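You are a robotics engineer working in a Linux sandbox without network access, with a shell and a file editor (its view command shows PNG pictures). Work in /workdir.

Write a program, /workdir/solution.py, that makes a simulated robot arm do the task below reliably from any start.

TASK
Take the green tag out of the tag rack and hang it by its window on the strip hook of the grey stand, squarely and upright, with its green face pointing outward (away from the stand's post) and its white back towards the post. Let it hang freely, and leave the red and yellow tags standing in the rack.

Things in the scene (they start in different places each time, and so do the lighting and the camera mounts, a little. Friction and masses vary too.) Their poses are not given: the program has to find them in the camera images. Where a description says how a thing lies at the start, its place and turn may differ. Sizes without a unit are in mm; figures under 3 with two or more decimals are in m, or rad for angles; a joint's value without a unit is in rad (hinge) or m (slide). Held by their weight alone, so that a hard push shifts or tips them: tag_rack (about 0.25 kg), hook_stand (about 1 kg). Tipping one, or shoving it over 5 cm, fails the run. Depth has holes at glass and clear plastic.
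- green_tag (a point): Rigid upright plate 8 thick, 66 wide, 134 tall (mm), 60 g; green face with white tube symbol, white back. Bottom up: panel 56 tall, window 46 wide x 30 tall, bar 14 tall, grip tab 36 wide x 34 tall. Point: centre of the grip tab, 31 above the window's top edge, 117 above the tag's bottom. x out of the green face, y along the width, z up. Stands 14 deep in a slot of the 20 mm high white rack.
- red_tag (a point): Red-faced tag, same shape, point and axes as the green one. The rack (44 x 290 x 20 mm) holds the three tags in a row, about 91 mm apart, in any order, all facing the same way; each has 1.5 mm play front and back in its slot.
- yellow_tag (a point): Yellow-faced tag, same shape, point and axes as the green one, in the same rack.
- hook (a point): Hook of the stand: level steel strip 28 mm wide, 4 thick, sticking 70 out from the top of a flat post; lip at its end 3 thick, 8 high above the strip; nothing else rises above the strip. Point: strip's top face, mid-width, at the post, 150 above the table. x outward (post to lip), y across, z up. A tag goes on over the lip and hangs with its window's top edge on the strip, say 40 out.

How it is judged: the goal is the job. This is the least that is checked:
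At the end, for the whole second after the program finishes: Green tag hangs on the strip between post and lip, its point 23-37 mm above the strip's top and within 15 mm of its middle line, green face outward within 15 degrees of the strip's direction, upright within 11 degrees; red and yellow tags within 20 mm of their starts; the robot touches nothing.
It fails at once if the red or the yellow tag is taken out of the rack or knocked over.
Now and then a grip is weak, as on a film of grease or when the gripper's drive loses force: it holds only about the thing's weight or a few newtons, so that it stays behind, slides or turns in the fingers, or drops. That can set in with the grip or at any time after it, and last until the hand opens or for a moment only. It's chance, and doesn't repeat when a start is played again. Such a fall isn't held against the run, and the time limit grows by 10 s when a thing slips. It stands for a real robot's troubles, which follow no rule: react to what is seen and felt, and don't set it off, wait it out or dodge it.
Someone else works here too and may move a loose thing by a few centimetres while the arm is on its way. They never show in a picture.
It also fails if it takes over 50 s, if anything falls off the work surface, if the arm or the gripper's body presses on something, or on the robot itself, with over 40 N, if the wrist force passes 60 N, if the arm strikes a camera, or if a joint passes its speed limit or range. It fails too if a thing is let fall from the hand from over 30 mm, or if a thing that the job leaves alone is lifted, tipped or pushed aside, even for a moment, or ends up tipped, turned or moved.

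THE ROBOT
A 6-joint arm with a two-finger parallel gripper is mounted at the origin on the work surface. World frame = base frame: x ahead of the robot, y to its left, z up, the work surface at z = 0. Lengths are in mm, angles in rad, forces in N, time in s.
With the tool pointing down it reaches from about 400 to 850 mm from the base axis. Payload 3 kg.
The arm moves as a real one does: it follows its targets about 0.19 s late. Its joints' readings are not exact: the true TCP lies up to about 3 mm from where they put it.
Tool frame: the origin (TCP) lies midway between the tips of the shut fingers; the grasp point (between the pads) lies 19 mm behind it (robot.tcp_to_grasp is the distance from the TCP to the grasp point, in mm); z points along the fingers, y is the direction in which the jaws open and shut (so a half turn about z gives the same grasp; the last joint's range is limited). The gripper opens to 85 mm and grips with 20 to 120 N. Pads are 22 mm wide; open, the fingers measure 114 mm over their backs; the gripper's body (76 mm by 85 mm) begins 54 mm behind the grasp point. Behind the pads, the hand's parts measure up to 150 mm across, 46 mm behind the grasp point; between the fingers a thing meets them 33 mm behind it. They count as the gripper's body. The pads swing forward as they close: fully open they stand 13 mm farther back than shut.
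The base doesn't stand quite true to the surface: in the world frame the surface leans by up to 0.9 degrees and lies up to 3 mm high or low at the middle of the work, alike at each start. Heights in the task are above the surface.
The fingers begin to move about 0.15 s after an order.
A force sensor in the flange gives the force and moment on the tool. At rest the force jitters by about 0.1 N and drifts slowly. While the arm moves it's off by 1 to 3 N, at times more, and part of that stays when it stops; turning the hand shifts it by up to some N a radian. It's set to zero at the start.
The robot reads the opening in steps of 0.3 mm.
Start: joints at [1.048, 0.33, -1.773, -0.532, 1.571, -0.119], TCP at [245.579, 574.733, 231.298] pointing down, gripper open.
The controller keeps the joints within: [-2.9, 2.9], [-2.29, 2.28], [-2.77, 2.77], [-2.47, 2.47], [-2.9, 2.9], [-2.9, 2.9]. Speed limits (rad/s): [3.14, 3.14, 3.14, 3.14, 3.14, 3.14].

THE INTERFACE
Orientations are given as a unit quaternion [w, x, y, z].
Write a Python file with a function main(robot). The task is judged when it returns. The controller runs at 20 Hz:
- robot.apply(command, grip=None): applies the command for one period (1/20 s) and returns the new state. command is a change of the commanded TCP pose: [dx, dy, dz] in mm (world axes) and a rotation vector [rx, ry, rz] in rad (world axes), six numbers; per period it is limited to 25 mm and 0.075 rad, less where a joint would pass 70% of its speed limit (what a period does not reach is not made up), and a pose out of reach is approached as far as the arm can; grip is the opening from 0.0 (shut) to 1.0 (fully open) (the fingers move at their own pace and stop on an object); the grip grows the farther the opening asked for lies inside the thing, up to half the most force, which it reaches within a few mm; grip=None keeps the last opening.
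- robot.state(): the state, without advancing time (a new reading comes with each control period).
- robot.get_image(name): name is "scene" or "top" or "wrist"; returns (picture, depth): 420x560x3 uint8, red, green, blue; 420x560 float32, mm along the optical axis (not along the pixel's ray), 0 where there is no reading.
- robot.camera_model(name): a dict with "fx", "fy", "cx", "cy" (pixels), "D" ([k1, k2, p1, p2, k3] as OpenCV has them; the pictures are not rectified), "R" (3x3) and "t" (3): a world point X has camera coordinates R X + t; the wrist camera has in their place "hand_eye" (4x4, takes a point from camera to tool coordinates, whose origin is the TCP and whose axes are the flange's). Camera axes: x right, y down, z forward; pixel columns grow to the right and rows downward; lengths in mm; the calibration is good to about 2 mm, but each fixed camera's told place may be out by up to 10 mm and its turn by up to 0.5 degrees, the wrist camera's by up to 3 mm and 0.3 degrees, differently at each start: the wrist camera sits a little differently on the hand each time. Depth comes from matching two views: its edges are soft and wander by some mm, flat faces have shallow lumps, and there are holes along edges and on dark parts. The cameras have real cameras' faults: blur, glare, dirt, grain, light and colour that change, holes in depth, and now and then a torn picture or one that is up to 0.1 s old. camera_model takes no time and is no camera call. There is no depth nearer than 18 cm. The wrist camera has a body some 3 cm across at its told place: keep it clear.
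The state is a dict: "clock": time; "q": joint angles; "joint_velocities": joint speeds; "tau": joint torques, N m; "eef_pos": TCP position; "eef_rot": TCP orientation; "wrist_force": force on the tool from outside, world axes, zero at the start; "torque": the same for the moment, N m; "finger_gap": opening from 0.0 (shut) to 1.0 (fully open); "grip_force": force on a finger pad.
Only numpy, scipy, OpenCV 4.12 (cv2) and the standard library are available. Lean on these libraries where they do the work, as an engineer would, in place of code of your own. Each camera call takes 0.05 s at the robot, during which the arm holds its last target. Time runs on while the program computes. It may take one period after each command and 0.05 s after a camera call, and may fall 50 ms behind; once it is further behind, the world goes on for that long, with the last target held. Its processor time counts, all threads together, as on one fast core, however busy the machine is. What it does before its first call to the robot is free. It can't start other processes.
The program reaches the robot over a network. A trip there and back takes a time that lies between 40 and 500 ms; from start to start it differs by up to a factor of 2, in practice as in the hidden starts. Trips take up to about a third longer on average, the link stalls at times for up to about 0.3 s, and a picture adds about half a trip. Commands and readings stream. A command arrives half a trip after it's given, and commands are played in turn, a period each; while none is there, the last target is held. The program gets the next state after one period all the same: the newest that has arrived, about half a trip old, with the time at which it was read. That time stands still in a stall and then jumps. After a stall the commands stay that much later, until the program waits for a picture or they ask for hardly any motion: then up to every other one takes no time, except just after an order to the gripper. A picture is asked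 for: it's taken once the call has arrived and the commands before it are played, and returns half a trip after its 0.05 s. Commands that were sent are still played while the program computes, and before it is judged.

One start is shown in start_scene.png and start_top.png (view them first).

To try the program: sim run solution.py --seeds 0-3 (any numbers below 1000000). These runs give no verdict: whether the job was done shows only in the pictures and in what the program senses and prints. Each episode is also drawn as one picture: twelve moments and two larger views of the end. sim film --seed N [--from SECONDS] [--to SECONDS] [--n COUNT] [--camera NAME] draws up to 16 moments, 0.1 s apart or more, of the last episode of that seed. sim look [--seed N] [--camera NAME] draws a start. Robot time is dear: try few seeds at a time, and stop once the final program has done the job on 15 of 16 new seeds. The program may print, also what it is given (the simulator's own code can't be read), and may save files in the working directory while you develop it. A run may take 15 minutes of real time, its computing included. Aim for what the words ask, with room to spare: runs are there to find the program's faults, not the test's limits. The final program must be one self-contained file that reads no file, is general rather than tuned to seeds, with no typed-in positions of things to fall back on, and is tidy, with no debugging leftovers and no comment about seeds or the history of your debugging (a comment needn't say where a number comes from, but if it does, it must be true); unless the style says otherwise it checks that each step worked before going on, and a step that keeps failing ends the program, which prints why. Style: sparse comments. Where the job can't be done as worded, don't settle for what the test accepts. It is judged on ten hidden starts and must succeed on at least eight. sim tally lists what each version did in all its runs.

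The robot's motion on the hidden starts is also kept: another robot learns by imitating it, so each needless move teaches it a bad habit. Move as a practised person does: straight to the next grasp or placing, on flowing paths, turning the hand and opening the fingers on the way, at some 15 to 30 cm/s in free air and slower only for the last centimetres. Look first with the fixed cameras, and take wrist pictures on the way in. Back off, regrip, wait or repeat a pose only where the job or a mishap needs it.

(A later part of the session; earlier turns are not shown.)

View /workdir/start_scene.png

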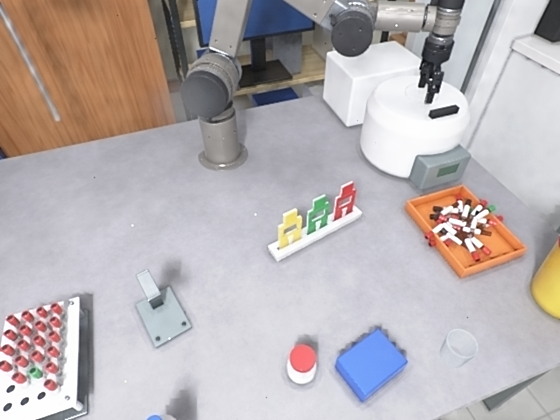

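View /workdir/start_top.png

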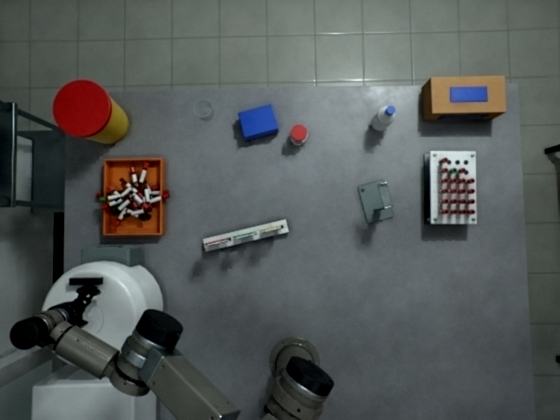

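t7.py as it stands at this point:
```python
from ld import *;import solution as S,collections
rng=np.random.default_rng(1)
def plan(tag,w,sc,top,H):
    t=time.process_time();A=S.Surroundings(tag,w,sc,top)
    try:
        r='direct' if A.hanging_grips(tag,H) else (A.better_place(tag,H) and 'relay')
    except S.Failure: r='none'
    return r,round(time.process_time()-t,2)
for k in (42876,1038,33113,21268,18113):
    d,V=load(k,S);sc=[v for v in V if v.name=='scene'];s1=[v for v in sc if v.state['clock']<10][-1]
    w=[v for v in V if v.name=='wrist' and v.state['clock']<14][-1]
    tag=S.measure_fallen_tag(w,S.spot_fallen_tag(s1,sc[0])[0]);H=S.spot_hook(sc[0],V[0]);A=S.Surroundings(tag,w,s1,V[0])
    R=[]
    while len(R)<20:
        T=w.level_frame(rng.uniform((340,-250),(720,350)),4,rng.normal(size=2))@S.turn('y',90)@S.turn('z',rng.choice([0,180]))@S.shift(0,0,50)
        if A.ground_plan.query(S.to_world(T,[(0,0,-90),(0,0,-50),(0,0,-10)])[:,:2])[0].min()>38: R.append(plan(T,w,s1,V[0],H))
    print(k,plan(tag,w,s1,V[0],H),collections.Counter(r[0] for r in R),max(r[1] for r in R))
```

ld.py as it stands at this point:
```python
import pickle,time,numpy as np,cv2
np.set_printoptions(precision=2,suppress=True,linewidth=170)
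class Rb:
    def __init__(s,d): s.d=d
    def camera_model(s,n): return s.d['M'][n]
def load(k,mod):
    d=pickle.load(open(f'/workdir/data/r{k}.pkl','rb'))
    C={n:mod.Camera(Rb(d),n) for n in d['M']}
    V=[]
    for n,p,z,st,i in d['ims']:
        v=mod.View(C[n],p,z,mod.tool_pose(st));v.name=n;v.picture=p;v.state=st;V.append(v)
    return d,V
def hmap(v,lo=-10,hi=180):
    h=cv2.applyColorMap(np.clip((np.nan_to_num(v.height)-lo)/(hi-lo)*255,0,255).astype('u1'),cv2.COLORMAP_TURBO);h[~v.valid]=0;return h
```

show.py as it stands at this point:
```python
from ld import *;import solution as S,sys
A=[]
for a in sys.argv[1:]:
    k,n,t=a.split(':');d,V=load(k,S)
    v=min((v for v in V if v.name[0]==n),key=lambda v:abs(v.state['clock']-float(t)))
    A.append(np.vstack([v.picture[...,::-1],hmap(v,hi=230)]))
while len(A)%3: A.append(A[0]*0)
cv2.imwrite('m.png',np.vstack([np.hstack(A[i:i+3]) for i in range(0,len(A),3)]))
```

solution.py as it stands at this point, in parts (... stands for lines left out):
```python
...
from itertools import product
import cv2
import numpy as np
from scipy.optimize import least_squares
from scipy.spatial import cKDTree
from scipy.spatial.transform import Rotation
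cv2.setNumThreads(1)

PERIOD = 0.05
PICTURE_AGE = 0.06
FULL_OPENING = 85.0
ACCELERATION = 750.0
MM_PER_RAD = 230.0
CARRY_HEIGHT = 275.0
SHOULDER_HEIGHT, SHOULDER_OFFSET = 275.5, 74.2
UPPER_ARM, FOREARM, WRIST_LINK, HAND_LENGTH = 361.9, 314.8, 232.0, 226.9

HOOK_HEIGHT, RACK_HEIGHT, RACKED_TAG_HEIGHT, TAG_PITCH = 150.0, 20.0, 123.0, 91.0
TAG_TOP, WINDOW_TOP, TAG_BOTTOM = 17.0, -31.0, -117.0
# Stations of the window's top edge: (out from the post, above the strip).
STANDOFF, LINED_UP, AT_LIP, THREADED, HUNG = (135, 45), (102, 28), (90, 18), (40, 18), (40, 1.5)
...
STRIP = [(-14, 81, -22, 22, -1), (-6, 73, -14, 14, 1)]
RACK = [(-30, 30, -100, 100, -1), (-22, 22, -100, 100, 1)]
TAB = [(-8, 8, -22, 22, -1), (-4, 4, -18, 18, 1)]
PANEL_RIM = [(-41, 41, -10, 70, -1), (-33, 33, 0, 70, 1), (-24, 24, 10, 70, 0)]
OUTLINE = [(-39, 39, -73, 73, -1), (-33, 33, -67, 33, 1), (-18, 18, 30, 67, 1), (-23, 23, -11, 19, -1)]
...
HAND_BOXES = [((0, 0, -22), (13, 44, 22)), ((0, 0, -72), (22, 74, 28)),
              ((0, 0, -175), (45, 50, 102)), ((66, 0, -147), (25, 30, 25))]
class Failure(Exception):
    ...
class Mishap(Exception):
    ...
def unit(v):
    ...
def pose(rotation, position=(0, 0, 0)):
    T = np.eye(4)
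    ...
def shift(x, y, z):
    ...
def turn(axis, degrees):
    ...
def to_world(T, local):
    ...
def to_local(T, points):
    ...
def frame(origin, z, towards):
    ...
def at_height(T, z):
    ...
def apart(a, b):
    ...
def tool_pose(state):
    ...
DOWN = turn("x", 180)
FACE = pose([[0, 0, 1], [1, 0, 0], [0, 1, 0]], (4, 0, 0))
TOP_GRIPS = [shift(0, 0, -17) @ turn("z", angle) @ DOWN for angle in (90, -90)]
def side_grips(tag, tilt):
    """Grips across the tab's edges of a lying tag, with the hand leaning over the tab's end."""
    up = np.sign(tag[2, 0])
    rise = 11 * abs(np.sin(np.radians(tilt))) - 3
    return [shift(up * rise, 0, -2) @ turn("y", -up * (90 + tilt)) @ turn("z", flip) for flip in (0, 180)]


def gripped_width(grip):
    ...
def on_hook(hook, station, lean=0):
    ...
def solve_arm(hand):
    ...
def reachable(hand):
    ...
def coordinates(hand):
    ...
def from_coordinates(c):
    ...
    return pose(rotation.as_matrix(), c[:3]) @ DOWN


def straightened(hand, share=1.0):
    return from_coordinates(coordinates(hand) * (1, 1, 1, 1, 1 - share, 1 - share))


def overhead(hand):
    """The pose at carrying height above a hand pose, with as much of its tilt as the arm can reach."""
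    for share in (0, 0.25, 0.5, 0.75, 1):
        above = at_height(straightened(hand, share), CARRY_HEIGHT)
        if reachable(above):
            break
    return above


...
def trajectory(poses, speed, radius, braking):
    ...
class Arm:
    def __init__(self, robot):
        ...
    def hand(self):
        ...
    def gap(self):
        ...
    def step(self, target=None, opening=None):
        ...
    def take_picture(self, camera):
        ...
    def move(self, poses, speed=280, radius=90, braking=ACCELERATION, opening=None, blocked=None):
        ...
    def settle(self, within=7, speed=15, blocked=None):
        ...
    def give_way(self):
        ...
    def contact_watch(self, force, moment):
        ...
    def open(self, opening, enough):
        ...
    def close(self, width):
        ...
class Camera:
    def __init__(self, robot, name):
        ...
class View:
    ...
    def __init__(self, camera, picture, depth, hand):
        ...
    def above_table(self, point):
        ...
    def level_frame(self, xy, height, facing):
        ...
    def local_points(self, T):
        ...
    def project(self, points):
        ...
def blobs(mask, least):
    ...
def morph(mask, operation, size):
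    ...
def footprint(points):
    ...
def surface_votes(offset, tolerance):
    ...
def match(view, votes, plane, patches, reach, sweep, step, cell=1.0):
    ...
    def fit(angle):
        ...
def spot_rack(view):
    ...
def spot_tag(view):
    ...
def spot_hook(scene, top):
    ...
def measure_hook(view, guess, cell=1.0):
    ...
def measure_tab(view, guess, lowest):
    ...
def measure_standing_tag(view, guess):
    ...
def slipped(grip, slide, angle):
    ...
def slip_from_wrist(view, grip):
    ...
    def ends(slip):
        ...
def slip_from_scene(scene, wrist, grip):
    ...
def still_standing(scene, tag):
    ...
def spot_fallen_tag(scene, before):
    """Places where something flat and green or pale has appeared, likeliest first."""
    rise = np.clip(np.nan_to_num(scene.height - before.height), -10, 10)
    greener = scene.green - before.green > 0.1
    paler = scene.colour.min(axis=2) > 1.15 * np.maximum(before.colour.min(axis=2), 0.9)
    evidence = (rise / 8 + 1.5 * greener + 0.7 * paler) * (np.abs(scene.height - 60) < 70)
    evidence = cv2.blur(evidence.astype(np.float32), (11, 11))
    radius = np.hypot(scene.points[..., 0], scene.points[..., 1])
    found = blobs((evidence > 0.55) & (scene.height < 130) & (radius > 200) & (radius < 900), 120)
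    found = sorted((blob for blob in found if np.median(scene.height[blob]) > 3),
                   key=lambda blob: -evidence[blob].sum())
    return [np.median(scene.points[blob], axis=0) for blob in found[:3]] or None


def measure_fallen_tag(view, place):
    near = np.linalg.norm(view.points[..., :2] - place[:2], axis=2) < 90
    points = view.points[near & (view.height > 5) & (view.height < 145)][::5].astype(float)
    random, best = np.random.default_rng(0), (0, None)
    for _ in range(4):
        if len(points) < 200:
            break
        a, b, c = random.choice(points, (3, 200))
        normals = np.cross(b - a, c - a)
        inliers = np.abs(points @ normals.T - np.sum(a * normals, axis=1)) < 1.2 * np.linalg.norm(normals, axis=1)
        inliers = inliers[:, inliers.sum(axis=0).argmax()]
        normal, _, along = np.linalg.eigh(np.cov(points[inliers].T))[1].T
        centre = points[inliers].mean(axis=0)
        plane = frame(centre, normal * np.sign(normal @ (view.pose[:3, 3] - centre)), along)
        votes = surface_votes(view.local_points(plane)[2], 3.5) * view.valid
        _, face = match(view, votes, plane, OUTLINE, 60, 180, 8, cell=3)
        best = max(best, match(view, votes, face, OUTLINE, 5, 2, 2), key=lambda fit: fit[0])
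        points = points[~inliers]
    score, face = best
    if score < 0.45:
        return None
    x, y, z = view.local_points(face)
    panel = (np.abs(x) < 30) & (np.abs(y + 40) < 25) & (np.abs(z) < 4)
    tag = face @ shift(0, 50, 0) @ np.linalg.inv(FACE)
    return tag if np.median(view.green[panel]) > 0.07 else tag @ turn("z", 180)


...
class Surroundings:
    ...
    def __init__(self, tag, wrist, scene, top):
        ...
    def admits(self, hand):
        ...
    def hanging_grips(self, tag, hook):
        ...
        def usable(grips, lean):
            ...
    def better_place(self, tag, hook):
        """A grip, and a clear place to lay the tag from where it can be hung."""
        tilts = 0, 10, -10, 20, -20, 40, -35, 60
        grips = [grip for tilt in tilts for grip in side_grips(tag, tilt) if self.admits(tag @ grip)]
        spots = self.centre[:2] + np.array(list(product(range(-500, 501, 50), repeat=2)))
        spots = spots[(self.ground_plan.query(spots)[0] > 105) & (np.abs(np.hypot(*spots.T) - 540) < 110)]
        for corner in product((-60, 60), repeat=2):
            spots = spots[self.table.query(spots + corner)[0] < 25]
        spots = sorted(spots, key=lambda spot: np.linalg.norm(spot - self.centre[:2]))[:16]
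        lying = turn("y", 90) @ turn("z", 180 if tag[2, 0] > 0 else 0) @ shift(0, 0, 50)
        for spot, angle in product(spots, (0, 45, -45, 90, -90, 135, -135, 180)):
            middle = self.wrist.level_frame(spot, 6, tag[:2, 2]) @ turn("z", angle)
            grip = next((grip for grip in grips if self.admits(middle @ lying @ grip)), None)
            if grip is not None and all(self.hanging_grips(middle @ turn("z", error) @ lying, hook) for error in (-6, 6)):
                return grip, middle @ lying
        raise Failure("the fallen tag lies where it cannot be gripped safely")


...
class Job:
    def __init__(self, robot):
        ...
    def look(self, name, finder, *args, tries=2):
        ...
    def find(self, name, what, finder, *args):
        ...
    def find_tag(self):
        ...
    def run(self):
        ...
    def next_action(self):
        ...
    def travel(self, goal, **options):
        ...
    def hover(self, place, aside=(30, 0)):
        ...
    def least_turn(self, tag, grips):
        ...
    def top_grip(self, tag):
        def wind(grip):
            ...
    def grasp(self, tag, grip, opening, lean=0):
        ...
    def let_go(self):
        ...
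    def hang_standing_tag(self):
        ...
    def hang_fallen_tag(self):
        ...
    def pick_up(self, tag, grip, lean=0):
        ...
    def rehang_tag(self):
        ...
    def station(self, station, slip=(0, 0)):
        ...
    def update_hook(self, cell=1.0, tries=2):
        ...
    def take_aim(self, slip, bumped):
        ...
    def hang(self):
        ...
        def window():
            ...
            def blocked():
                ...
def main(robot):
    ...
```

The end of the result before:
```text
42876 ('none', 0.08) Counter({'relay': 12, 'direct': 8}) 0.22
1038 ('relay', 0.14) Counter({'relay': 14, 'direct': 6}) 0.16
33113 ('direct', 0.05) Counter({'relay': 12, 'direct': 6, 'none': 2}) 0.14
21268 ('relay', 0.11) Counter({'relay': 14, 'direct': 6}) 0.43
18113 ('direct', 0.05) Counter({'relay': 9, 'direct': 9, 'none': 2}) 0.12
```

```bash
cd /workdir; sed -i 's/tilts = 0, 10, -10, 20, -20, 40, -35, 60/tilts = 0, 5, -5, 12, -12, 20, -20, 40, -35, 60/' solution.py; OPENBLAS_NUM_THREADS=1 python3 t7.py
(cat solution.py trace.py rec.py drop.py; echo DROP=14) > run.py; sim run run.py --seeds 49-50
```

```bash
cd /workdir; sed -n '/^class Surroundings/,$p' solution.py; awk 'length>120{print FILENAME": "FNR": "length}' solution.py
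```

```text
42876 ('relay', 0.11) Counter({'relay': 12, 'direct': 8}) 0.27
1038 ('relay', 0.15) Counter({'relay': 14, 'direct': 6}) 0.16
33113 ('direct', 0.05) Counter({'relay': 12, 'direct': 6, 'none': 2}) 0.14
21268 ('relay', 0.12) Counter({'relay': 14, 'direct': 6}) 0.44
18113 ('direct', 0.05) Counter({'relay': 9, 'direct': 9, 'none': 2}) 0.12
seed 49: stopped at 50.00 s: out of time (50.0 s, 0.72 s of it while the program computed)
  peaks (forces smoothed over 0.04 s; joint_speed as a share of its limit): {'wrist_N': 43.97, 'joint_speed': 0.51}; upsets: ['hook_stand was moved 26 mm at 41.5 s']
  printed:
    0.0 spot_tag <[545.7 274.5 125.6] yaw -7.5 x -0.01> ()
    0.0 spot_hook <[ 603.1 -351.   155.5] yaw -7.0 x -0.01> ()
    3.3 measure_standing_tag (<[550.2 268.  121.3] yaw -7.5 x -0.01>, 0) (0.61, 0.40)
    Recovering: the tag slipped out of the fingers.
    7.3 spot_fallen_tag ([648.3 238.6   7.2]) ()
    10.3 measure_hook <[ 604.6 -355.2  152.2] yaw -7.0 x -0.01> (0.88, 0.88)
    13.5 measure_fallen_tag <[706.5 209.9   0.4] yaw -134.5 x -1.00> (0.97, 0.97, 0.92, 0.91, 0.91, 0.92)
    pick_up tilt 0 lean 0 tabdir [ 0.9 -0.4 -0. ]
    23.7 spot_fallen_tag ([403.7 344.3  10.6]) ()
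    24.8 measure_fallen_tag <[429.  284.3   2.4] yaw -147.3 x -1.00> (0.97, 0.97, 0.94, 0.93)
    pick_up tilt 35 lean 9.0 tabdir [ 0.4 -0.9  0. ]
    Recovering: the tag slipped out of the fingers.
    37.7 spot_fallen_tag ([ 682.9 -251.7   10.7]) ()
    39.2 measure_fallen_tag <[ 678.7 -192.8    3.9] yaw -140.9 x -1.00> (0.96, 0.97, 0.92, 0.94)
    pick_up tilt 45 lean -0.0 tabdir [ 0.  1. -0.]
    46.8 measure_hook None (0.19)
    47.0 slip_from_scene [ 5.3 -0. ] (0.58)
seed 50: ran (36.65 s, 0.53 s of it while the program computed)
  peaks (forces smoothed over 0.04 s; joint_speed as a share of its limit): {'wrist_N': 10.16, 'joint_speed': 0.5}
  printed:
    0.0 spot_tag <[478.7 292.7 124.9] yaw 27.3 x -0.02> ()
    0.0 spot_hook <[ 422.2 -235.2  158.8] yaw -5.8 x -0.01> ()
    3.4 measure_standing_tag (<[480.9 287.5 122.6] yaw 25.8 x -0.02>, 0) (0.64, 0.29)
    Recovering: the tag slipped out of the fingers.
    7.6 spot_fallen_tag ([788.3 150.9  47.4], [655.5 499.7  13.4], [368.1 312.5   7.7]) ()
    10.0 measure_hook <[ 425.7 -240.6  154.6] yaw -6.8 x -0.01> (0.81, 0.77)
    13.0 measure_fallen_tag <[746.3 107.3  44.5] yaw -158.4 x -1.00> (0.52, 0.45, 0.52, 0.45, 0.52, 0.45)
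    pick_up tilt 45 lean 9.0 tabdir [-0.5 -0.9  0. ]
    Recovering: the fingers did not close on the tab.
    19.9 spot_fallen_tag ([378.1 268.5   8.4], [786.1 226.   46.1], [825.4 155.4  38.1]) ()
    22.5 measure_fallen_tag <[362.5 361.1   4.3] yaw 48.9 x 1.00> (0.98, 0.97, 0.51, 0.51, 0.94, 0.96)
    pick_up tilt 25 lean -18.0 tabdir [-0.4  0.9 -0. ]
    31.5 measure_hook None (0.25)
    31.7 slip_from_scene [-0.6 -0. ] (0.55)
    FINAL <[54.2 -1.7 29.5] yaw -0.0 x 0.00>
    The green tag hangs on the hook.
    saved 1038
seed 49 drawn, picture: /workdir/pics/film_42_49.png
seed 50 drawn, picture: /workdir/pics/film_42_50.png
2 run
```

```text
class Surroundings:
    """What stands around a fallen tag, for choosing grips and a place to lay it."""

    def __init__(self, tag, wrist, scene, top):
        self.centre = to_world(tag, (0, 0, -50))
        close = wrist.points[::3, ::3][wrist.height[::3, ::3] > 12]
        close = close[np.any(np.abs(to_local(tag, close) - (0, 0, -50)) > (12, 39, 73), axis=1)]
        far = scene.points[::2, ::2][np.abs(scene.height[::2, ::2] - 125) < 110]
        far = far[np.linalg.norm(far[:, :2] - self.centre[:2], axis=1) > 100]
        # Glass shows only as holes in the depth.
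        rays = top.camera.rays[morph(~top.valid, cv2.MORPH_OPEN, 9)][::2] @ top.pose[:3, :3].T
        glass = [top.pose[:3, 3] + rays * (z - top.pose[2, 3]) / rays[:, 2:] for z in (20, 50, 80)]
        points = np.vstack([close, far, *glass])
        self.points = points[cKDTree(points).query(points, [8])[0][:, 0] < 14]
        self.tree = cKDTree(self.points)
        self.ground_plan = cKDTree(self.points[:, :2])
        self.table = cKDTree(scene.points[::4, ::4][np.abs(scene.height[::4, ::4]) < 5][:, :2])
        self.wrist = wrist

    def admits(self, hand):
        if not reachable(hand) or hand[2, 2] > -0.48:
            return False
        camera = to_world(hand, HAND_BOXES[-1][0])
        tips = to_world(hand, list(product((-11, 11), (-35, 35), [-4])))
        if self.wrist.above_table(camera) < 50 or min(map(self.wrist.above_table, tips)) < -1:
            return False
        if self.tree.query(solve_arm(hand)[1], [3])[0].min() < 72:
            return False
        for lift in (0, 40, 80):
            local = to_local(shift(0, 0, lift) @ hand, self.points)
            local = local[np.abs(local[:, 0]) < 95]
            if sum(np.all(np.abs(local - centre) < half, axis=1).sum() for centre, half in HAND_BOXES) > 3:
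                return False
        return True

    def hanging_grips(self, tag, hook):
        """Grips with which the tag can go straight onto the hook, and the lean it needs there."""
        def usable(grips, lean):
            places = [on_hook(hook, station, lean) for station in (LINED_UP, HUNG)]
            return [grip for grip in grips if all(reachable(T @ grip) for T in places) and self.admits(tag @ grip)]

        if abs(tag[2, 0]) < 0.55:
            for angle in (0, 25, -25, 45, -45, 58, -58):
                grips = usable([turn("x", angle) @ shift(0, 0, 8) @ grip for grip in TOP_GRIPS], 0)
                if grips:
                    return grips, 0
        for lean, tilt in product((0, 9, 18), (45, 57, 35, 25)):
            if tilt + lean < 40:
                continue
            lean = -lean * np.sign(tag[2, 0])
            grips = usable(side_grips(tag, tilt), lean)
            if grips:
                return grips, lean
        return None

    def better_place(self, tag, hook):
        """A grip, and a clear place to lay the tag from where it can be hung."""
        tilts = 0, 5, -5, 12, -12, 20, -20, 40, -35, 60
        grips = [grip for tilt in tilts for grip in side_grips(tag, tilt) if self.admits(tag @ grip)]
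        spots = self.centre[:2] + np.array(list(product(range(-500, 501, 50), repeat=2)))
        spots = spots[(self.ground_plan.query(spots)[0] > 105) & (np.abs(np.hypot(*spots.T) - 540) < 110)]
        for corner in product((-60, 60), repeat=2):
            spots = spots[self.table.query(spots + corner)[0] < 25]
        spots = sorted(spots, key=lambda spot: np.linalg.norm(spot - self.centre[:2]))[:16]
        lying = turn("y", 90) @ turn("z", 180 if tag[2, 0] > 0 else 0) @ shift(0, 0, 50)
        for spot, angle in product(spots, (0, 45, -45, 90, -90, 135, -135, 180)):
            middle = self.wrist.level_frame(spot, 6, tag[:2, 2]) @ turn("z", angle)
            grip = next((grip for grip in grips if self.admits(middle @ lying @ grip)), None)
            if grip is not None and all(self.hanging_grips(middle @ turn("z", error) @ lying, hook) for error in (-6, 6)):
                return grip, middle @ lying
        raise Failure("the fallen tag lies where it cannot be gripped safely")


# ---------------------------------------------------------------- the job

class Job:
    def __init__(self, robot):
        self.cameras = {name: Camera(robot, name) for name in ("scene", "top", "wrist")}
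        self.views = {}
        self.arm = Arm(robot)
        self.top = self.find("top", "the table", lambda view: view)
        self.tag = self.find_tag()
        self.first_scene = self.views["scene"]
        self.hook = spot_hook(self.first_scene, self.top)
        if self.hook is None:
            self.hook = self.find("scene", "the hook", spot_hook, self.top)
        self.hook_measured = self.gripped_once = False
        self.grip, self.lean = TOP_GRIPS[0], 0

    def look(self, name, finder, *args, tries=2):
        for _ in range(tries):
            view = View(self.cameras[name], *self.arm.take_picture(name))
            if view.usable:
                self.views[name] = view
                found = finder(view, *args)
                if found is not None:
                    return found
        return None

    def find(self, name, what, finder, *args):
        found = self.look(name, finder, *args, tries=4)
        if found is None:
            raise Failure(f"the {name} camera does not show {what}")
        return found

    def find_tag(self):
        tag = self.look("scene", spot_tag)
        return self.find("top", "the green tag", spot_tag) if tag is None else tag

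    def run(self):
        action = self.hang_standing_tag
        for _ in range(6):
            try:
                action()
            except Mishap as mishap:
                print(f"Recovering: {mishap}.")
            self.let_go()
            action = self.next_action()
            if action is None:
                return
        raise Failure("the tag is still not hanging after six attempts")

    def next_action(self):
        if apart(self.arm.target, self.hook) < 130:
            tag = self.look("wrist", measure_tab, on_hook(self.hook, HUNG), HOOK_HEIGHT + 36)
            if tag is not None:
                self.tag = tag
                out, side, up = to_local(self.hook, tag[:3, 3])
                square = tag[:3, 0] @ self.hook[:3, 0] > np.cos(np.radians(11))
                return None if square and 5 < out < 66 and abs(side) < 13 and 25 < up < 36 else self.rehang_tag
        if not self.gripped_once:
            self.tag = self.find_tag()
            return self.hang_standing_tag
        standing = self.find("scene", "the table", still_standing, self.tag)
        return self.hang_standing_tag if standing else self.hang_fallen_tag

    def travel(self, goal, **options):
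        start = self.arm.target
        if np.linalg.norm(np.delete(coordinates(start) - coordinates(goal), 2)) < 60:
            self.arm.move([goal], **options)
        else:
            self.arm.move([at_height(straightened(start), CARRY_HEIGHT), overhead(goal), goal], **options)

    def hover(self, place, aside=(30, 0)):
        above = pose(straightened(self.arm.target)[:3, :3], (place[0], place[1], CARRY_HEIGHT))
        q6 = solve_arm(above)[0][0] - coordinates(self.arm.target)[3] / MM_PER_RAD
        above = above @ turn("z", np.degrees(np.clip(q6, -2.5, 2.5) - q6)) @ shift(-aside[0], -aside[1], 0)
        above[:2, 3] *= np.clip(np.hypot(*above[:2, 3]), 370, 820) / np.hypot(*above[:2, 3])
        self.travel(above)
        self.arm.settle()

    def least_turn(self, tag, grips):
        yaw = coordinates(self.arm.target)[3]
        return min(grips, key=lambda grip: abs(coordinates(tag @ grip)[3] - yaw))

    def top_grip(self, tag):
        def wind(grip):
            places = tag, on_hook(self.hook, STANDOFF), on_hook(self.hook, HUNG)
            return max(abs(solve_arm(place @ grip)[0][5]) for place in places)

        return self.least_turn(tag, [grip for grip in TOP_GRIPS if wind(grip) < 2.7] or [min(TOP_GRIPS, key=wind)])

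    def grasp(self, tag, grip, opening, lean=0):
        arm, hand, width = self.arm, tag @ grip, gripped_width(grip)
        self.grip, self.lean = grip, lean
        touched = arm.contact_watch(10, 1.0)
        if not (arm.move([shift(0, 0, 55) @ hand, hand], 170, 30, 400, opening, touched)
                and arm.settle(3, 40, touched)):
            if np.linalg.norm(arm.target[:3, 3] - hand[:3, 3]) > 6:
                raise Mishap("the fingers met something on the way to the tab")
        if not arm.close(width):
            print("Recovering: the grip is weak.")
            arm.open(width + 14, width + 8)
            arm.close(width)
        arm.holding = self.gripped_once = True

    def let_go(self):
        arm, width = self.arm, gripped_width(self.grip)
        arm.open(max(width + 24, arm.gap), width + 6)
        hand = arm.target
        clear = at_height(straightened(hand), max(hand[2, 3], CARRY_HEIGHT - 12))
        arm.move([shift(0, 0, 50) @ hand, clear] if hand[2, 3] + 50 < clear[2, 3] else [clear], radius=20)
        arm.settle(speed=30)

    def hang_standing_tag(self):
        grip = self.top_grip(self.tag)
        # From a little to one side, the fingers cast no depth shadow on the tab.
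        self.travel(self.tag @ grip @ shift(-8, 6, -105), opening=45)
        self.arm.settle()
        found = self.look("wrist", measure_standing_tag, self.tag)
        if found is not None:
            tag, lean = found
            if tag[:3, 0] @ self.tag[:3, 0] < 0:
                grip = self.top_grip(tag)
            self.tag = tag
            self.hook = self.views["wrist"].level_frame(self.hook[:2, 3], HOOK_HEIGHT, self.hook[:2, 0])
            self.grasp(tag, grip, max(45, 30 + 2 * lean))
            self.travel(self.station(STANDOFF))
            self.update_hook(cell=2, tries=1)
            self.hang()
        elif self.gripped_once:
            self.hang_fallen_tag()
        else:
            raise Mishap("the tag is not where it was seen")

    def hang_fallen_tag(self):
        places = self.find("scene", "the fallen tag", spot_fallen_tag, self.first_scene)
        if not self.hook_measured:
            self.hover(to_world(self.hook, (35, 0, 0)))
            self.hook = self.find("wrist", "the hook", measure_hook, self.hook)
            self.hook_measured = True
        # A tag that rests on its edge shows its face only from the side.
        for place, aside in product(places, ((30, 0), (10, 140))):
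            self.hover(place, aside)
            tag = self.look("wrist", measure_fallen_tag, place)
            if tag is not None:
                break
        else:
            raise Failure("the wrist camera does not show the fallen tag")
        around = Surroundings(tag, self.views["wrist"], self.views["scene"], self.top)
        direct = around.hanging_grips(tag, self.hook)
        if direct:
            grips, lean = direct
            self.pick_up(tag, self.least_turn(tag, grips), lean)
            self.travel(self.station(LINED_UP))
            self.hang()
        else:
            grip, place = around.better_place(tag, self.hook)
            self.pick_up(tag, grip)
            self.travel(place @ grip, braking=300)
            self.arm.settle()

    def pick_up(self, tag, grip, lean=0):
        self.travel(shift(0, 0, 55) @ tag @ grip, opening=58)
        self.grasp(tag, grip, 58, lean)

    def rehang_tag(self):
        print("Recovering: the tag hangs askew.")
        self.grasp(self.tag, self.top_grip(self.tag), 32)
        out = to_local(self.hook, self.tag[:3, 3])[0]
        self.arm.move([self.station(s) for s in ((out, THREADED[1]), THREADED, HUNG)], 50, 6)
        self.arm.settle(2.5)

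    def station(self, station, slip=(0, 0)):
        return on_hook(self.hook, station, self.lean) @ slipped(self.grip, *slip)

    def update_hook(self, cell=1.0, tries=2):
        hook = self.look("wrist", measure_hook, self.hook, cell, tries=tries)
        if hook is not None:
            self.hook = hook
        return hook is not None

    def take_aim(self, slip, bumped):
        """Measures the hook anew and returns how the tag has moved in the fingers."""
        if not any(self.grip is grip for grip in TOP_GRIPS):
            self.update_hook(tries=1)
            seen = self.look("scene", slip_from_scene, self.views["wrist"], self.grip, tries=1)
            return slip if seen is None else (seen[0], 0)
        if not self.update_hook():
            self.arm.move([at_height(self.station(STANDOFF), CARRY_HEIGHT)])
            self.arm.settle()
            self.hook = self.find("wrist", "the hook", measure_hook, self.hook)
            self.arm.move([overhead(self.station(LINED_UP, slip)), self.station(LINED_UP, slip)], radius=30)
            self.arm.settle()
        self.hook_measured = True
        edge = slip_from_wrist(self.views["wrist"], self.grip)
        if edge is not None and np.abs(edge).max() < 3.5 and not bumped:
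            return edge
        face = self.look("scene", slip_from_scene, self.views["wrist"], self.grip)
        if face is None:
            return slip if edge is None else edge
        return (face + edge) / 2 if edge is not None and np.abs(face - edge).max() < 6 else face

    def hang(self):
        arm, slip = self.arm, (0, 0)

        def window():
            tag = arm.hand @ np.linalg.inv(slipped(self.grip, *slip))
            return to_local(self.hook, to_world(tag, (0, 0, WINDOW_TOP)))

        for attempt in range(3):
            arm.move([self.station(LINED_UP, slip)], 150)
            arm.settle()
            slip = self.take_aim(slip, attempt > 0)
            _, side, up = window()
            entry = AT_LIP if np.hypot(side, up - LINED_UP[1]) < 8 else (LINED_UP[0], AT_LIP[1])
            brushed, pressed = arm.contact_watch(8, 0.35), arm.contact_watch(8, 1.5)

            def blocked():
                return brushed() if window()[0] > 64 else pressed()

            if arm.move([self.station(s, slip) for s in (entry, THREADED, HUNG)], 70, 10, blocked=blocked):
                arm.settle(3, 25, blocked)
            if window()[0] < 58:
                return
            print("Recovering: the tag met the lip.")
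        raise Failure("the tag does not go over the lip")


def main(robot):
    try:
        Job(robot).run()
        print("The green tag hangs on the hook.")
    except Failure as failure:
        print(f"Stopped: {failure}.")
solution.py: 656: 122
```

```bash
cd /workdir; python3 -c "
from ld import *
d=pickle.load(open(f'data/r42876.pkl','rb'));L=d['log']
for i,(_,g,s) in enumerate(L):
    if i%2==0 and (np.linalg.norm(s['wrist_force'])>9 or 34<s['clock']<36.2) and s['clock']<49: print(s['clock'],s['eef_pos'],s['wrist_force'],g,round(s['finger_gap']*85,1),round(s['grip_force'],1))
"; sim film --seed 49 --from 29 --to 37 --n 16
```

```text
picture: /workdir/pics/part_0_49.png
```

View /workdir/pics/part_0_49.png

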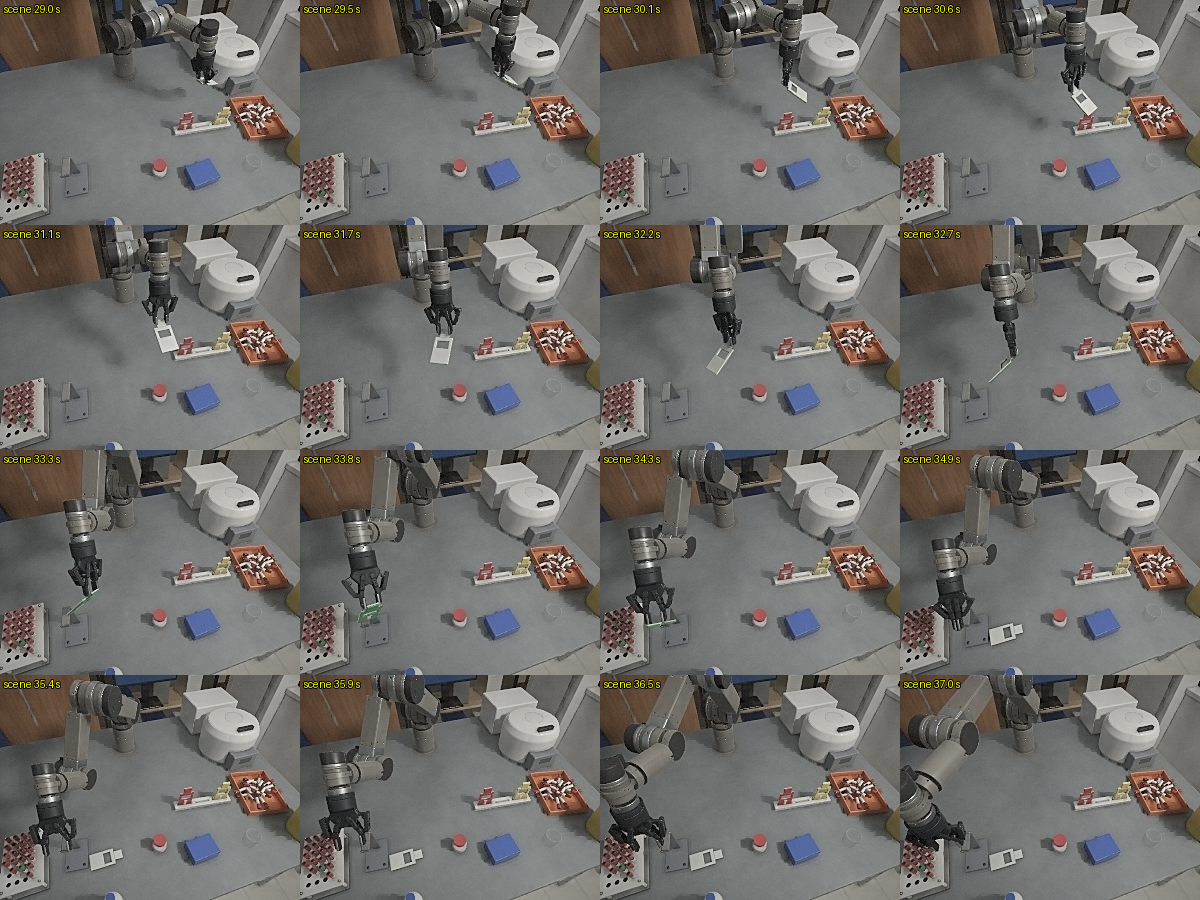

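```bash
cd /workdir; python3 - <<'E'
s=open('solution.py').read()
def R(a,b):
    global s
    assert s.count(a)==1,(s.count(a),a)
    s=s.replace(a,b)
R("CARRY_HEIGHT = 275.0","CARRY_HEIGHT, LOOKOUT_HEIGHT = 275.0, 300.0")
R('def overhead(hand):\n    """The pose at carrying height above','def overhead(hand, height):\n    """The pose at this height above')
R("share), CARRY_HEIGHT)","share), height)")
R("            self.arm.move([at_height(straightened(start), CARRY_HEIGHT), overhead(goal), goal], **options)",
"            height = max(CARRY_HEIGHT, start[2, 3], goal[2, 3])\n            self.arm.move([at_height(straightened(start), height), overhead(goal, height), goal], **options)")
R('''    def hover(self, place, aside=(30, 0)):
        above = pose(straightened(self.arm.target)[:3, :3], (place[0], place[1], CARRY_HEIGHT))
        q6 = solve_arm(above)[0][0] - coordinates(self.arm.target)[3] / MM_PER_RAD
''','''    def hover(self, place, aside, heading):
        """Stops high over a place, which lies `aside` of the fingers, turned like the hand pose `heading`."""
        above = pose(straightened(heading)[:3, :3], (place[0], place[1], LOOKOUT_HEIGHT))
        q6 = solve_arm(above)[0][0] - coordinates(heading)[3] / MM_PER_RAD
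''')
R("np.clip(q6, -2.5, 2.5)","np.clip(q6, -2.4, 2.4)")
R('''        if not self.hook_measured:
            self.hover(to_world(self.hook, (35, 0, 0)))
            self.hook = self.find("wrist", "the hook", measure_hook, self.hook)
            self.hook_measured = True
''','')
R("self.hover(place, aside)","self.hover(place, aside, self.arm.target)")
R("            self.travel(self.station(LINED_UP))\n","            self.come_from_above()\n")
R("self.hook_measured = self.gripped_once","self.gripped_once")
R('''            self.update_hook(tries=1)
            seen''','''            if bumped:
                self.come_from_above(slip)
            seen''')
R('''            self.arm.move([at_height(self.station(STANDOFF), CARRY_HEIGHT)])
            self.arm.settle()
            self.hook = self.find("wrist", "the hook", measure_hook, self.hook)
            self.arm.move([overhead(self.station(LINED_UP, slip)), self.station(LINED_UP, slip)], radius=30)
            self.arm.settle()
        self.hook_measured = True
''','''            self.come_from_above(slip)
''')
R("    def take_aim(",'''    def come_from_above(self, slip=(0, 0)):
        """Finds the hook from high beside it, where the held tag does not hide it, and lines up."""
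        if apart(self.arm.target, self.hook) < 160 and self.arm.target[2, 3] > HOOK_HEIGHT:
            self.arm.move([overhead(self.arm.target, LOOKOUT_HEIGHT)])
        self.hover(to_world(self.hook, (35, 0, 0)), (30, 110), self.station(LINED_UP))
        self.hook = self.find("wrist", "the hook", measure_hook, self.hook)
        goal, standoff = self.station(LINED_UP, slip), self.station(STANDOFF, slip)
        entry = standoff if reachable(standoff) else goal
        self.arm.move([overhead(entry, LOOKOUT_HEIGHT), entry, goal], radius=25)
        self.arm.settle()

    def take_aim(''')
R("    score, face = best\n    if score < 0.45:","    score, face = best\n    if score < 0.66:")
R("greener = scene.green - before.green > 0.1","greener = scene.green - np.maximum(before.green, 0) > 0.08")
R("if np.median(scene.height[blob]) > 3),","if rise[blob].mean() > 2 and np.median(scene.height[blob]) > 3),")
R('''            if grip is not None and all(self.hanging_grips(middle @ turn("z", error) @ lying, hook) for error in (-6, 6)):
''','''            outcomes = [middle @ turn("z", error) @ lying for error in (-6, 6)]
            if grip is not None and all(self.hanging_grips(outcome, hook) for outcome in outcomes):
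''')
open('solution.py','w').write(s)
E
(cat solution.py trace.py rec.py drop.py; echo DROP=14) > run.py; sim run run.py --seeds 49-52
```

```text
seed 49: ran (31.53 s, 0.59 s of it while the program computed)
  peaks (forces smoothed over 0.04 s; joint_speed as a share of its limit): {'wrist_N': 31.36, 'joint_speed': 0.52}; upsets: ['hook_stand was moved 26 mm at 19.7 s']
  printed:
    0.0 spot_tag <[545.7 274.5 125.6] yaw -7.5 x -0.01> ()
    0.0 spot_hook <[ 603.1 -351.   155.5] yaw -7.0 x -0.01> ()
    3.3 measure_standing_tag (<[550.  268.  121.3] yaw -7.5 x -0.01>, 0) (0.57, 0.40)
    Recovering: the tag slipped out of the fingers.
    7.3 spot_fallen_tag ([642.5 311.7   7.7]) ()
    9.3 measure_fallen_tag <[680.5 357.6  -0.5] yaw -134.0 x -1.00> (0.97, 0.97, 0.59, 0.59, 0.67, 0.67, 0.36, 0.38)
    pick_up tilt 25 lean 18.0 tabdir [ 0.6  0.8 -0. ]
    16.8 measure_hook <[ 602.3 -356.9  151.8] yaw -6.0 x -0.01> (0.82, 0.81)
    19.2 slip_from_scene None (0.34)
    Recovering: the tag met the lip.
    23.7 measure_hook <[ 597.  -331.2  151.7] yaw -6.0 x -0.01> (0.81, 0.81)
    26.2 slip_from_scene None (0.36)
    FINAL <[50.8 -1.4 31.1] yaw -0.0 x -0.00>
    The green tag hangs on the hook.
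    saved 42876
seed 50: ran (13.7 s, 0.88 s of it while the program computed)
  peaks (forces smoothed over 0.04 s; joint_speed as a share of its limit): {'wrist_N': 5.67, 'joint_speed': 0.32}
  printed:
    0.0 spot_tag <[478.8 293.7 124.8] yaw 27.0 x -0.02> ()
    0.0 spot_hook <[ 422.7 -233.9  158.7] yaw -8.1 x -0.01> ()
    3.4 measure_standing_tag (<[480.4 287.2 122.6] yaw 26.0 x -0.02>, 0) (0.64, 0.29)
    Recovering: the tag slipped out of the fingers.
    7.7 spot_fallen_tag ([393.2 443.8  21.1]) ()
    10.0 measure_fallen_tag None (0.43, 0.38, 0.47, 0.46, 0.21, 0.20, 0.46, 0.41)
    10.3 measure_fallen_tag None (0.20, 0.19, 0.53, 0.49, 0.44, 0.39, 0.42, 0.37)
    12.0 measure_fallen_tag None (0.64, 0.61, 0.44, 0.39, 0.65, 0.61, 0.21, 0.19)
    12.3 measure_fallen_tag None (0.64, 0.61, 0.22, 0.20, 0.42, 0.37, 0.45, 0.42)
    Stopped: the wrist camera does not show the fallen tag.
    saved 1038
seed 51: ran (10.83 s, 0.47 s of it while the program computed)
  peaks (forces smoothed over 0.04 s; joint_speed as a share of its limit): {'wrist_N': 2.29, 'joint_speed': 0.23}
  printed:
    0.0 spot_tag <[652.6 159.  121.4] yaw -20.9 x -0.02> ()
    0.0 spot_hook <[ 620.2 -198.2  151.1] yaw 7.7 x -0.02> ()
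    4.0 measure_standing_tag (<[664.9 164.5 118.7] yaw -20.9 x -0.01>, 0) (0.64, 0.26)
    Recovering: the tag slipped out of the fingers.
    7.7 spot_fallen_tag ([721.1 243.1  10.3]) ()
    9.4 measure_fallen_tag <[788.  265.1   0.4] yaw -145.3 x -0.99> (0.92, 0.92, 0.36, 0.32, 0.86, 0.85, 0.51, 0.45)
    Stopped: the fallen tag lies where it cannot be gripped safely.
    saved 20553
seed 52: ran (22.87 s, 0.43 s of it while the program computed)
  peaks (forces smoothed over 0.04 s; joint_speed as a share of its limit): {'wrist_N': 36.68, 'joint_speed': 0.49}
  printed:
    0.0 spot_tag <[466.1  93.5 121.5] yaw -40.2 x -0.00> ()
    0.0 spot_hook <[ 513. -156.  150.] yaw 1.8 x -0.01> ()
    3.8 measure_standing_tag (<[463.6  84.4 121.4] yaw -42.2 x -0.01>, 0) (0.60, 0.36)
    Recovering: the tag slipped out of the fingers.
    7.6 spot_fallen_tag ([560.4  19.5   4.2]) ()
    8.6 measure_fallen_tag <[606.9 -22.1   2.7] yaw -138.1 x -1.00> (0.96, 0.97, 0.93, 0.92)
    pick_up tilt 45 lean 9.0 tabdir [ 0.8 -0.6 -0. ]
    15.4 measure_hook <[ 511.1 -159.1  150.7] yaw -0.8 x -0.01> (0.82, 0.82)
    17.8 slip_from_scene [2.1 0.8] (0.62)
    FINAL <[31.3  0.1 30.5] yaw -0.0 x 0.00>
    The green tag hangs on the hook.
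    saved 2193
seed 49 drawn, picture: /workdir/pics/film_46_49.png
seed 50 drawn, picture: /workdir/pics/film_46_50.png
seed 51 drawn, picture: /workdir/pics/film_46_51.png
seed 52 drawn, picture: /workdir/pics/film_46_52.png
4 run
```

```bash
cd /workdir; python3 show.py 1038:w:10 1038:w:12 20553:w:9.4; python3 -c "
from ld import *
for k in (42876,2193):
  L=pickle.load(open(f'data/r{k}.pkl','rb'))['log'];print(k)
  for i,(_,g,s) in enumerate(L):
    if np.linalg.norm(s['wrist_force'])>10: print(s['clock'],s['eef_pos'],s['wrist_force'],g,round(s['finger_gap']*85,1),round(s['grip_force'],1))
"
```

View /workdir/m.png

```text
42876
12.4 [679.96 356.41   2.13] [-3.66 -0.83 15.6 ] 0.0 33.3 58.5
12.4417 [680.   356.39   2.16] [-2.66  1.37 14.3 ] None 33.3 58.7
12.5 [680.   356.4    2.16] [-2.29  1.25 14.22] None 33.3 58.7
12.5417 [680.   356.39   2.16] [-2.27  1.09 14.27] None 33.3 58.7
12.6 [679.99 356.39   2.15] [-1.7   1.56 15.66] None 33.3 58.8
12.65 [680.08 356.42   1.9 ] [-10.89  -1.53  41.34] None 33.3 61.4
12.6917 [679.97 356.38   2.06] [ 1.83  4.14 20.94] None 33.3 59.9
27.9833 [ 644.77 -335.79  184.15] [ 2.51 -1.18  9.66] 0.7058823529411765 33.3 61.5
28.0333 [ 644.76 -335.78  184.15] [ 2.34 -1.08  9.91] 0.7058823529411765 33.3 61.5
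28.0333 [ 644.76 -335.78  184.15] [ 2.34 -1.08  9.91] 0.7058823529411765 33.3 61.5
2193
12.6833 [605.84 -20.78   8.29] [-2.23  0.98 19.97] 0.0 33.3 58.5
12.725 [605.87 -20.75   8.3 ] [-1.31 -1.12 18.8 ] None 33.3 58.5
12.7833 [605.87 -20.75   8.3 ] [-1.12 -1.17 18.77] None 33.3 58.6
12.8333 [605.87 -20.75   8.3 ] [-1.42 -1.4  18.83] None 33.3 58.6
12.8833 [605.87 -20.75   8.3 ] [-1.11 -1.41 18.46] None 33.3 58.5
12.925 [605.91 -20.75   8.09] [-5.02 -2.34 40.55] None 33.3 60.3
12.975 [605.85 -20.74   8.16] [ 1.63 -2.92 27.61] None 33.3 60.0
```

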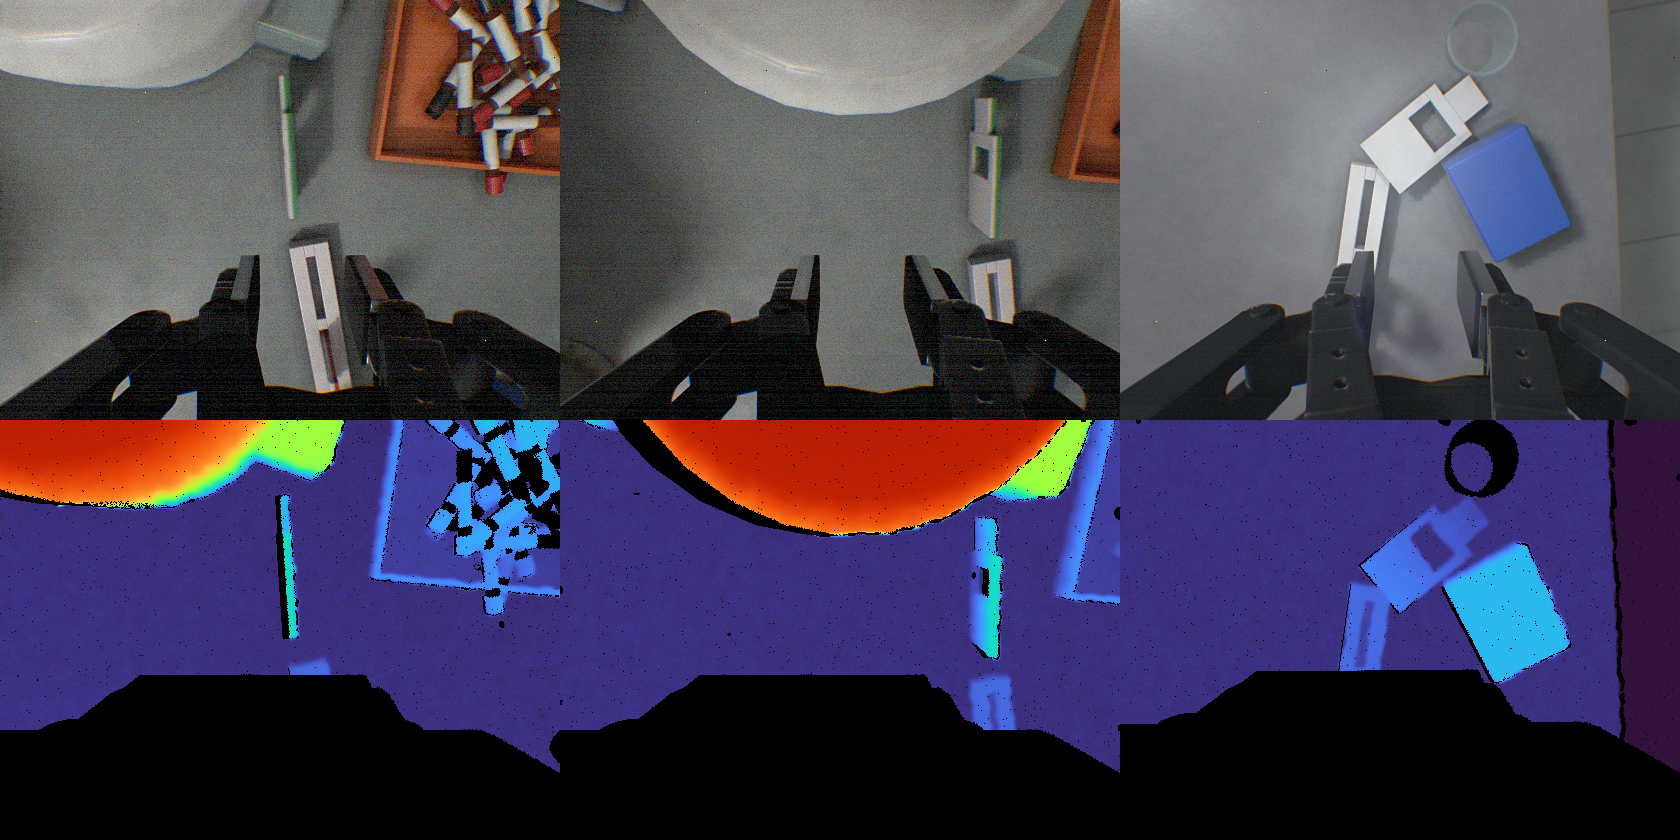

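```bash
cd /workdir; python3 - <<'E'
s=open('solution.py').read()
def R(a,b):
    global s
    assert s.count(a)==1,(s.count(a),a)
    s=s.replace(a,b)
R("np.radians(tilt))) - 3\n","np.radians(tilt))) - 2\n")
R("    if score < 0.66:","    if face is None or score < (0.66 if face[2, 2] > 0.55 else 0.56):")
open('solution.py','w').write(s)
E
cat > edge.py <<'E'

def _g2(s,tag,grip,op,lean=0):
    Job.grasp=_g
    grip=turn('x',45)@shift(0,0,8)@grip
    s.arm.move([shift(0,0,70)@tag@grip]);s.arm.settle();_g(s,tag,grip,op)
    s.travel(s.views['wrist'].level_frame((560,-60),34,(1,0))@turn('x',-90)@grip,braking=250);s.arm.settle(2)
    raise Mishap('set on edge')
_g=Job.grasp;Job.grasp=_g2
E
cat solution.py trace.py edge.py rec.py > run.py; sim run run.py --seeds 24
```

```text
seed 24: ran (42.93 s, 0.68 s of it while the program computed)
  peaks (forces smoothed over 0.04 s; joint_speed as a share of its limit): {'wrist_N': 9.58, 'joint_speed': 0.5}; upsets: ['hook_stand was moved 35 mm at 9.4 s']
  printed:
    0.0 spot_tag <[435.4 160.7 119.7] yaw 26.7 x -0.02> ()
    0.0 spot_hook <[ 499.6 -266.1  151.1] yaw 6.4 x -0.01> ()
    3.6 measure_standing_tag (<[433.5 159.2 122.8] yaw 25.7 x -0.01>, 0) (0.60, 0.34)
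    Recovering: set on edge.
    14.0 spot_fallen_tag ([ 561.  -112.2   14.2]) ()
    15.5 measure_fallen_tag None (0.42, 0.37)
    15.7 measure_fallen_tag None (0.45, 0.40)
    17.4 measure_fallen_tag <[559.4 -58.2  42.3] yaw -0.0 x -0.03> (0.62, 0.61, 0.64, 0.59, 0.44, 0.39)
    pick_up tilt 45 lean 0 tabdir [0. 1. 0.]
    23.9 measure_hook <[ 466.9 -279.8  153.5] yaw 6.4 x -0.01> (0.87, 0.86)
    26.4 slip_from_scene [5.8 0. ] (0.64)
    Recovering: the tag met the lip.
    31.0 measure_hook <[ 455.  -281.1  153.6] yaw 6.4 x -0.01> (0.90, 0.88)
    33.5 slip_from_scene [ 4.8 -0. ] (0.65)
    Recovering: the tag met the lip.
    38.2 measure_hook <[ 442.8 -280.5  153.8] yaw 4.4 x -0.01> (0.90, 0.88)
    40.7 slip_from_scene [5.8 0. ] (0.65)
    Recovering: the tag met the lip.
    Stopped: the tag does not go over the lip.
    saved 34026
seed 24 drawn, picture: /workdir/pics/film_47_24.png
1 run
```

```bash
cd /workdir; python3 - <<'E'
s=open('solution.py').read()
a="    tag = face @ shift(0, 50, 0) @ np.linalg.inv(FACE)\n"
assert a in s
s=s.replace(a,a+'''    if steep:
        # A face seen at a glancing angle gives a poor height; the top edge gives a good one.
        corners = to_world(tag, [*product([0], (-33, 33), (TAG_BOTTOM, -17)), *product([0], (-18, 18), [TAG_TOP])])
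        plate = view.valid & (np.abs(x) < 45) & (np.abs(y) < 75) & (np.abs(z + 4) < 7)
        tag[2, 3] += np.percentile(view.points[plate][:, 2], 97) - corners[:, 2].max()
''')
a="    if face is None or score < (0.66 if face[2, 2] > 0.55 else 0.56):"
assert a in s
s=s.replace(a,"    steep = face is not None and face[2, 2] < 0.55\n    if score < (0.54 if steep else 0.66):")
open('solution.py','w').write(s)
E
cat solution.py trace.py edge.py rec.py > run.py; sim run run.py --seeds 24
```

```text
seed 24: ran (30.65 s, 0.54 s of it while the program computed)
  peaks (forces smoothed over 0.04 s; joint_speed as a share of its limit): {'wrist_N': 8.14, 'joint_speed': 0.49}; upsets: ['hook_stand was moved 35 mm at 9.3 s']
  printed:
    0.0 spot_tag <[433.4 160.9 119.7] yaw 25.9 x -0.02> ()
    0.0 spot_hook <[ 499.9 -266.1  151. ] yaw 6.4 x -0.01> ()
    3.6 measure_standing_tag (<[433.3 159.7 122.8] yaw 25.9 x -0.01>, 0) (0.59, 0.38)
    Recovering: set on edge.
    12.9 spot_fallen_tag ([ 560.3 -108.3   12.8]) ()
    14.4 measure_fallen_tag None (0.41, 0.35)
    14.7 measure_fallen_tag None (0.47, 0.42)
    16.3 measure_fallen_tag <[558.3 -52.9  34.1] yaw -0.2 x -0.03> (0.62, 0.60, 0.54, 0.50, 0.41, 0.36)
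    pick_up tilt 45 lean 0 tabdir [0. 1. 0.]
    23.0 measure_hook <[ 467.3 -279.8  154. ] yaw 6.4 x -0.01> (0.88, 0.87)
    25.5 slip_from_scene [ 6.5 -2.2] (0.64)
    FINAL <[38.2  3.6 28.9] yaw 3.0 x -0.00>
    The green tag hangs on the hook.
    saved 34026
seed 24 drawn, picture: /workdir/pics/film_48_24.png
1 run
```

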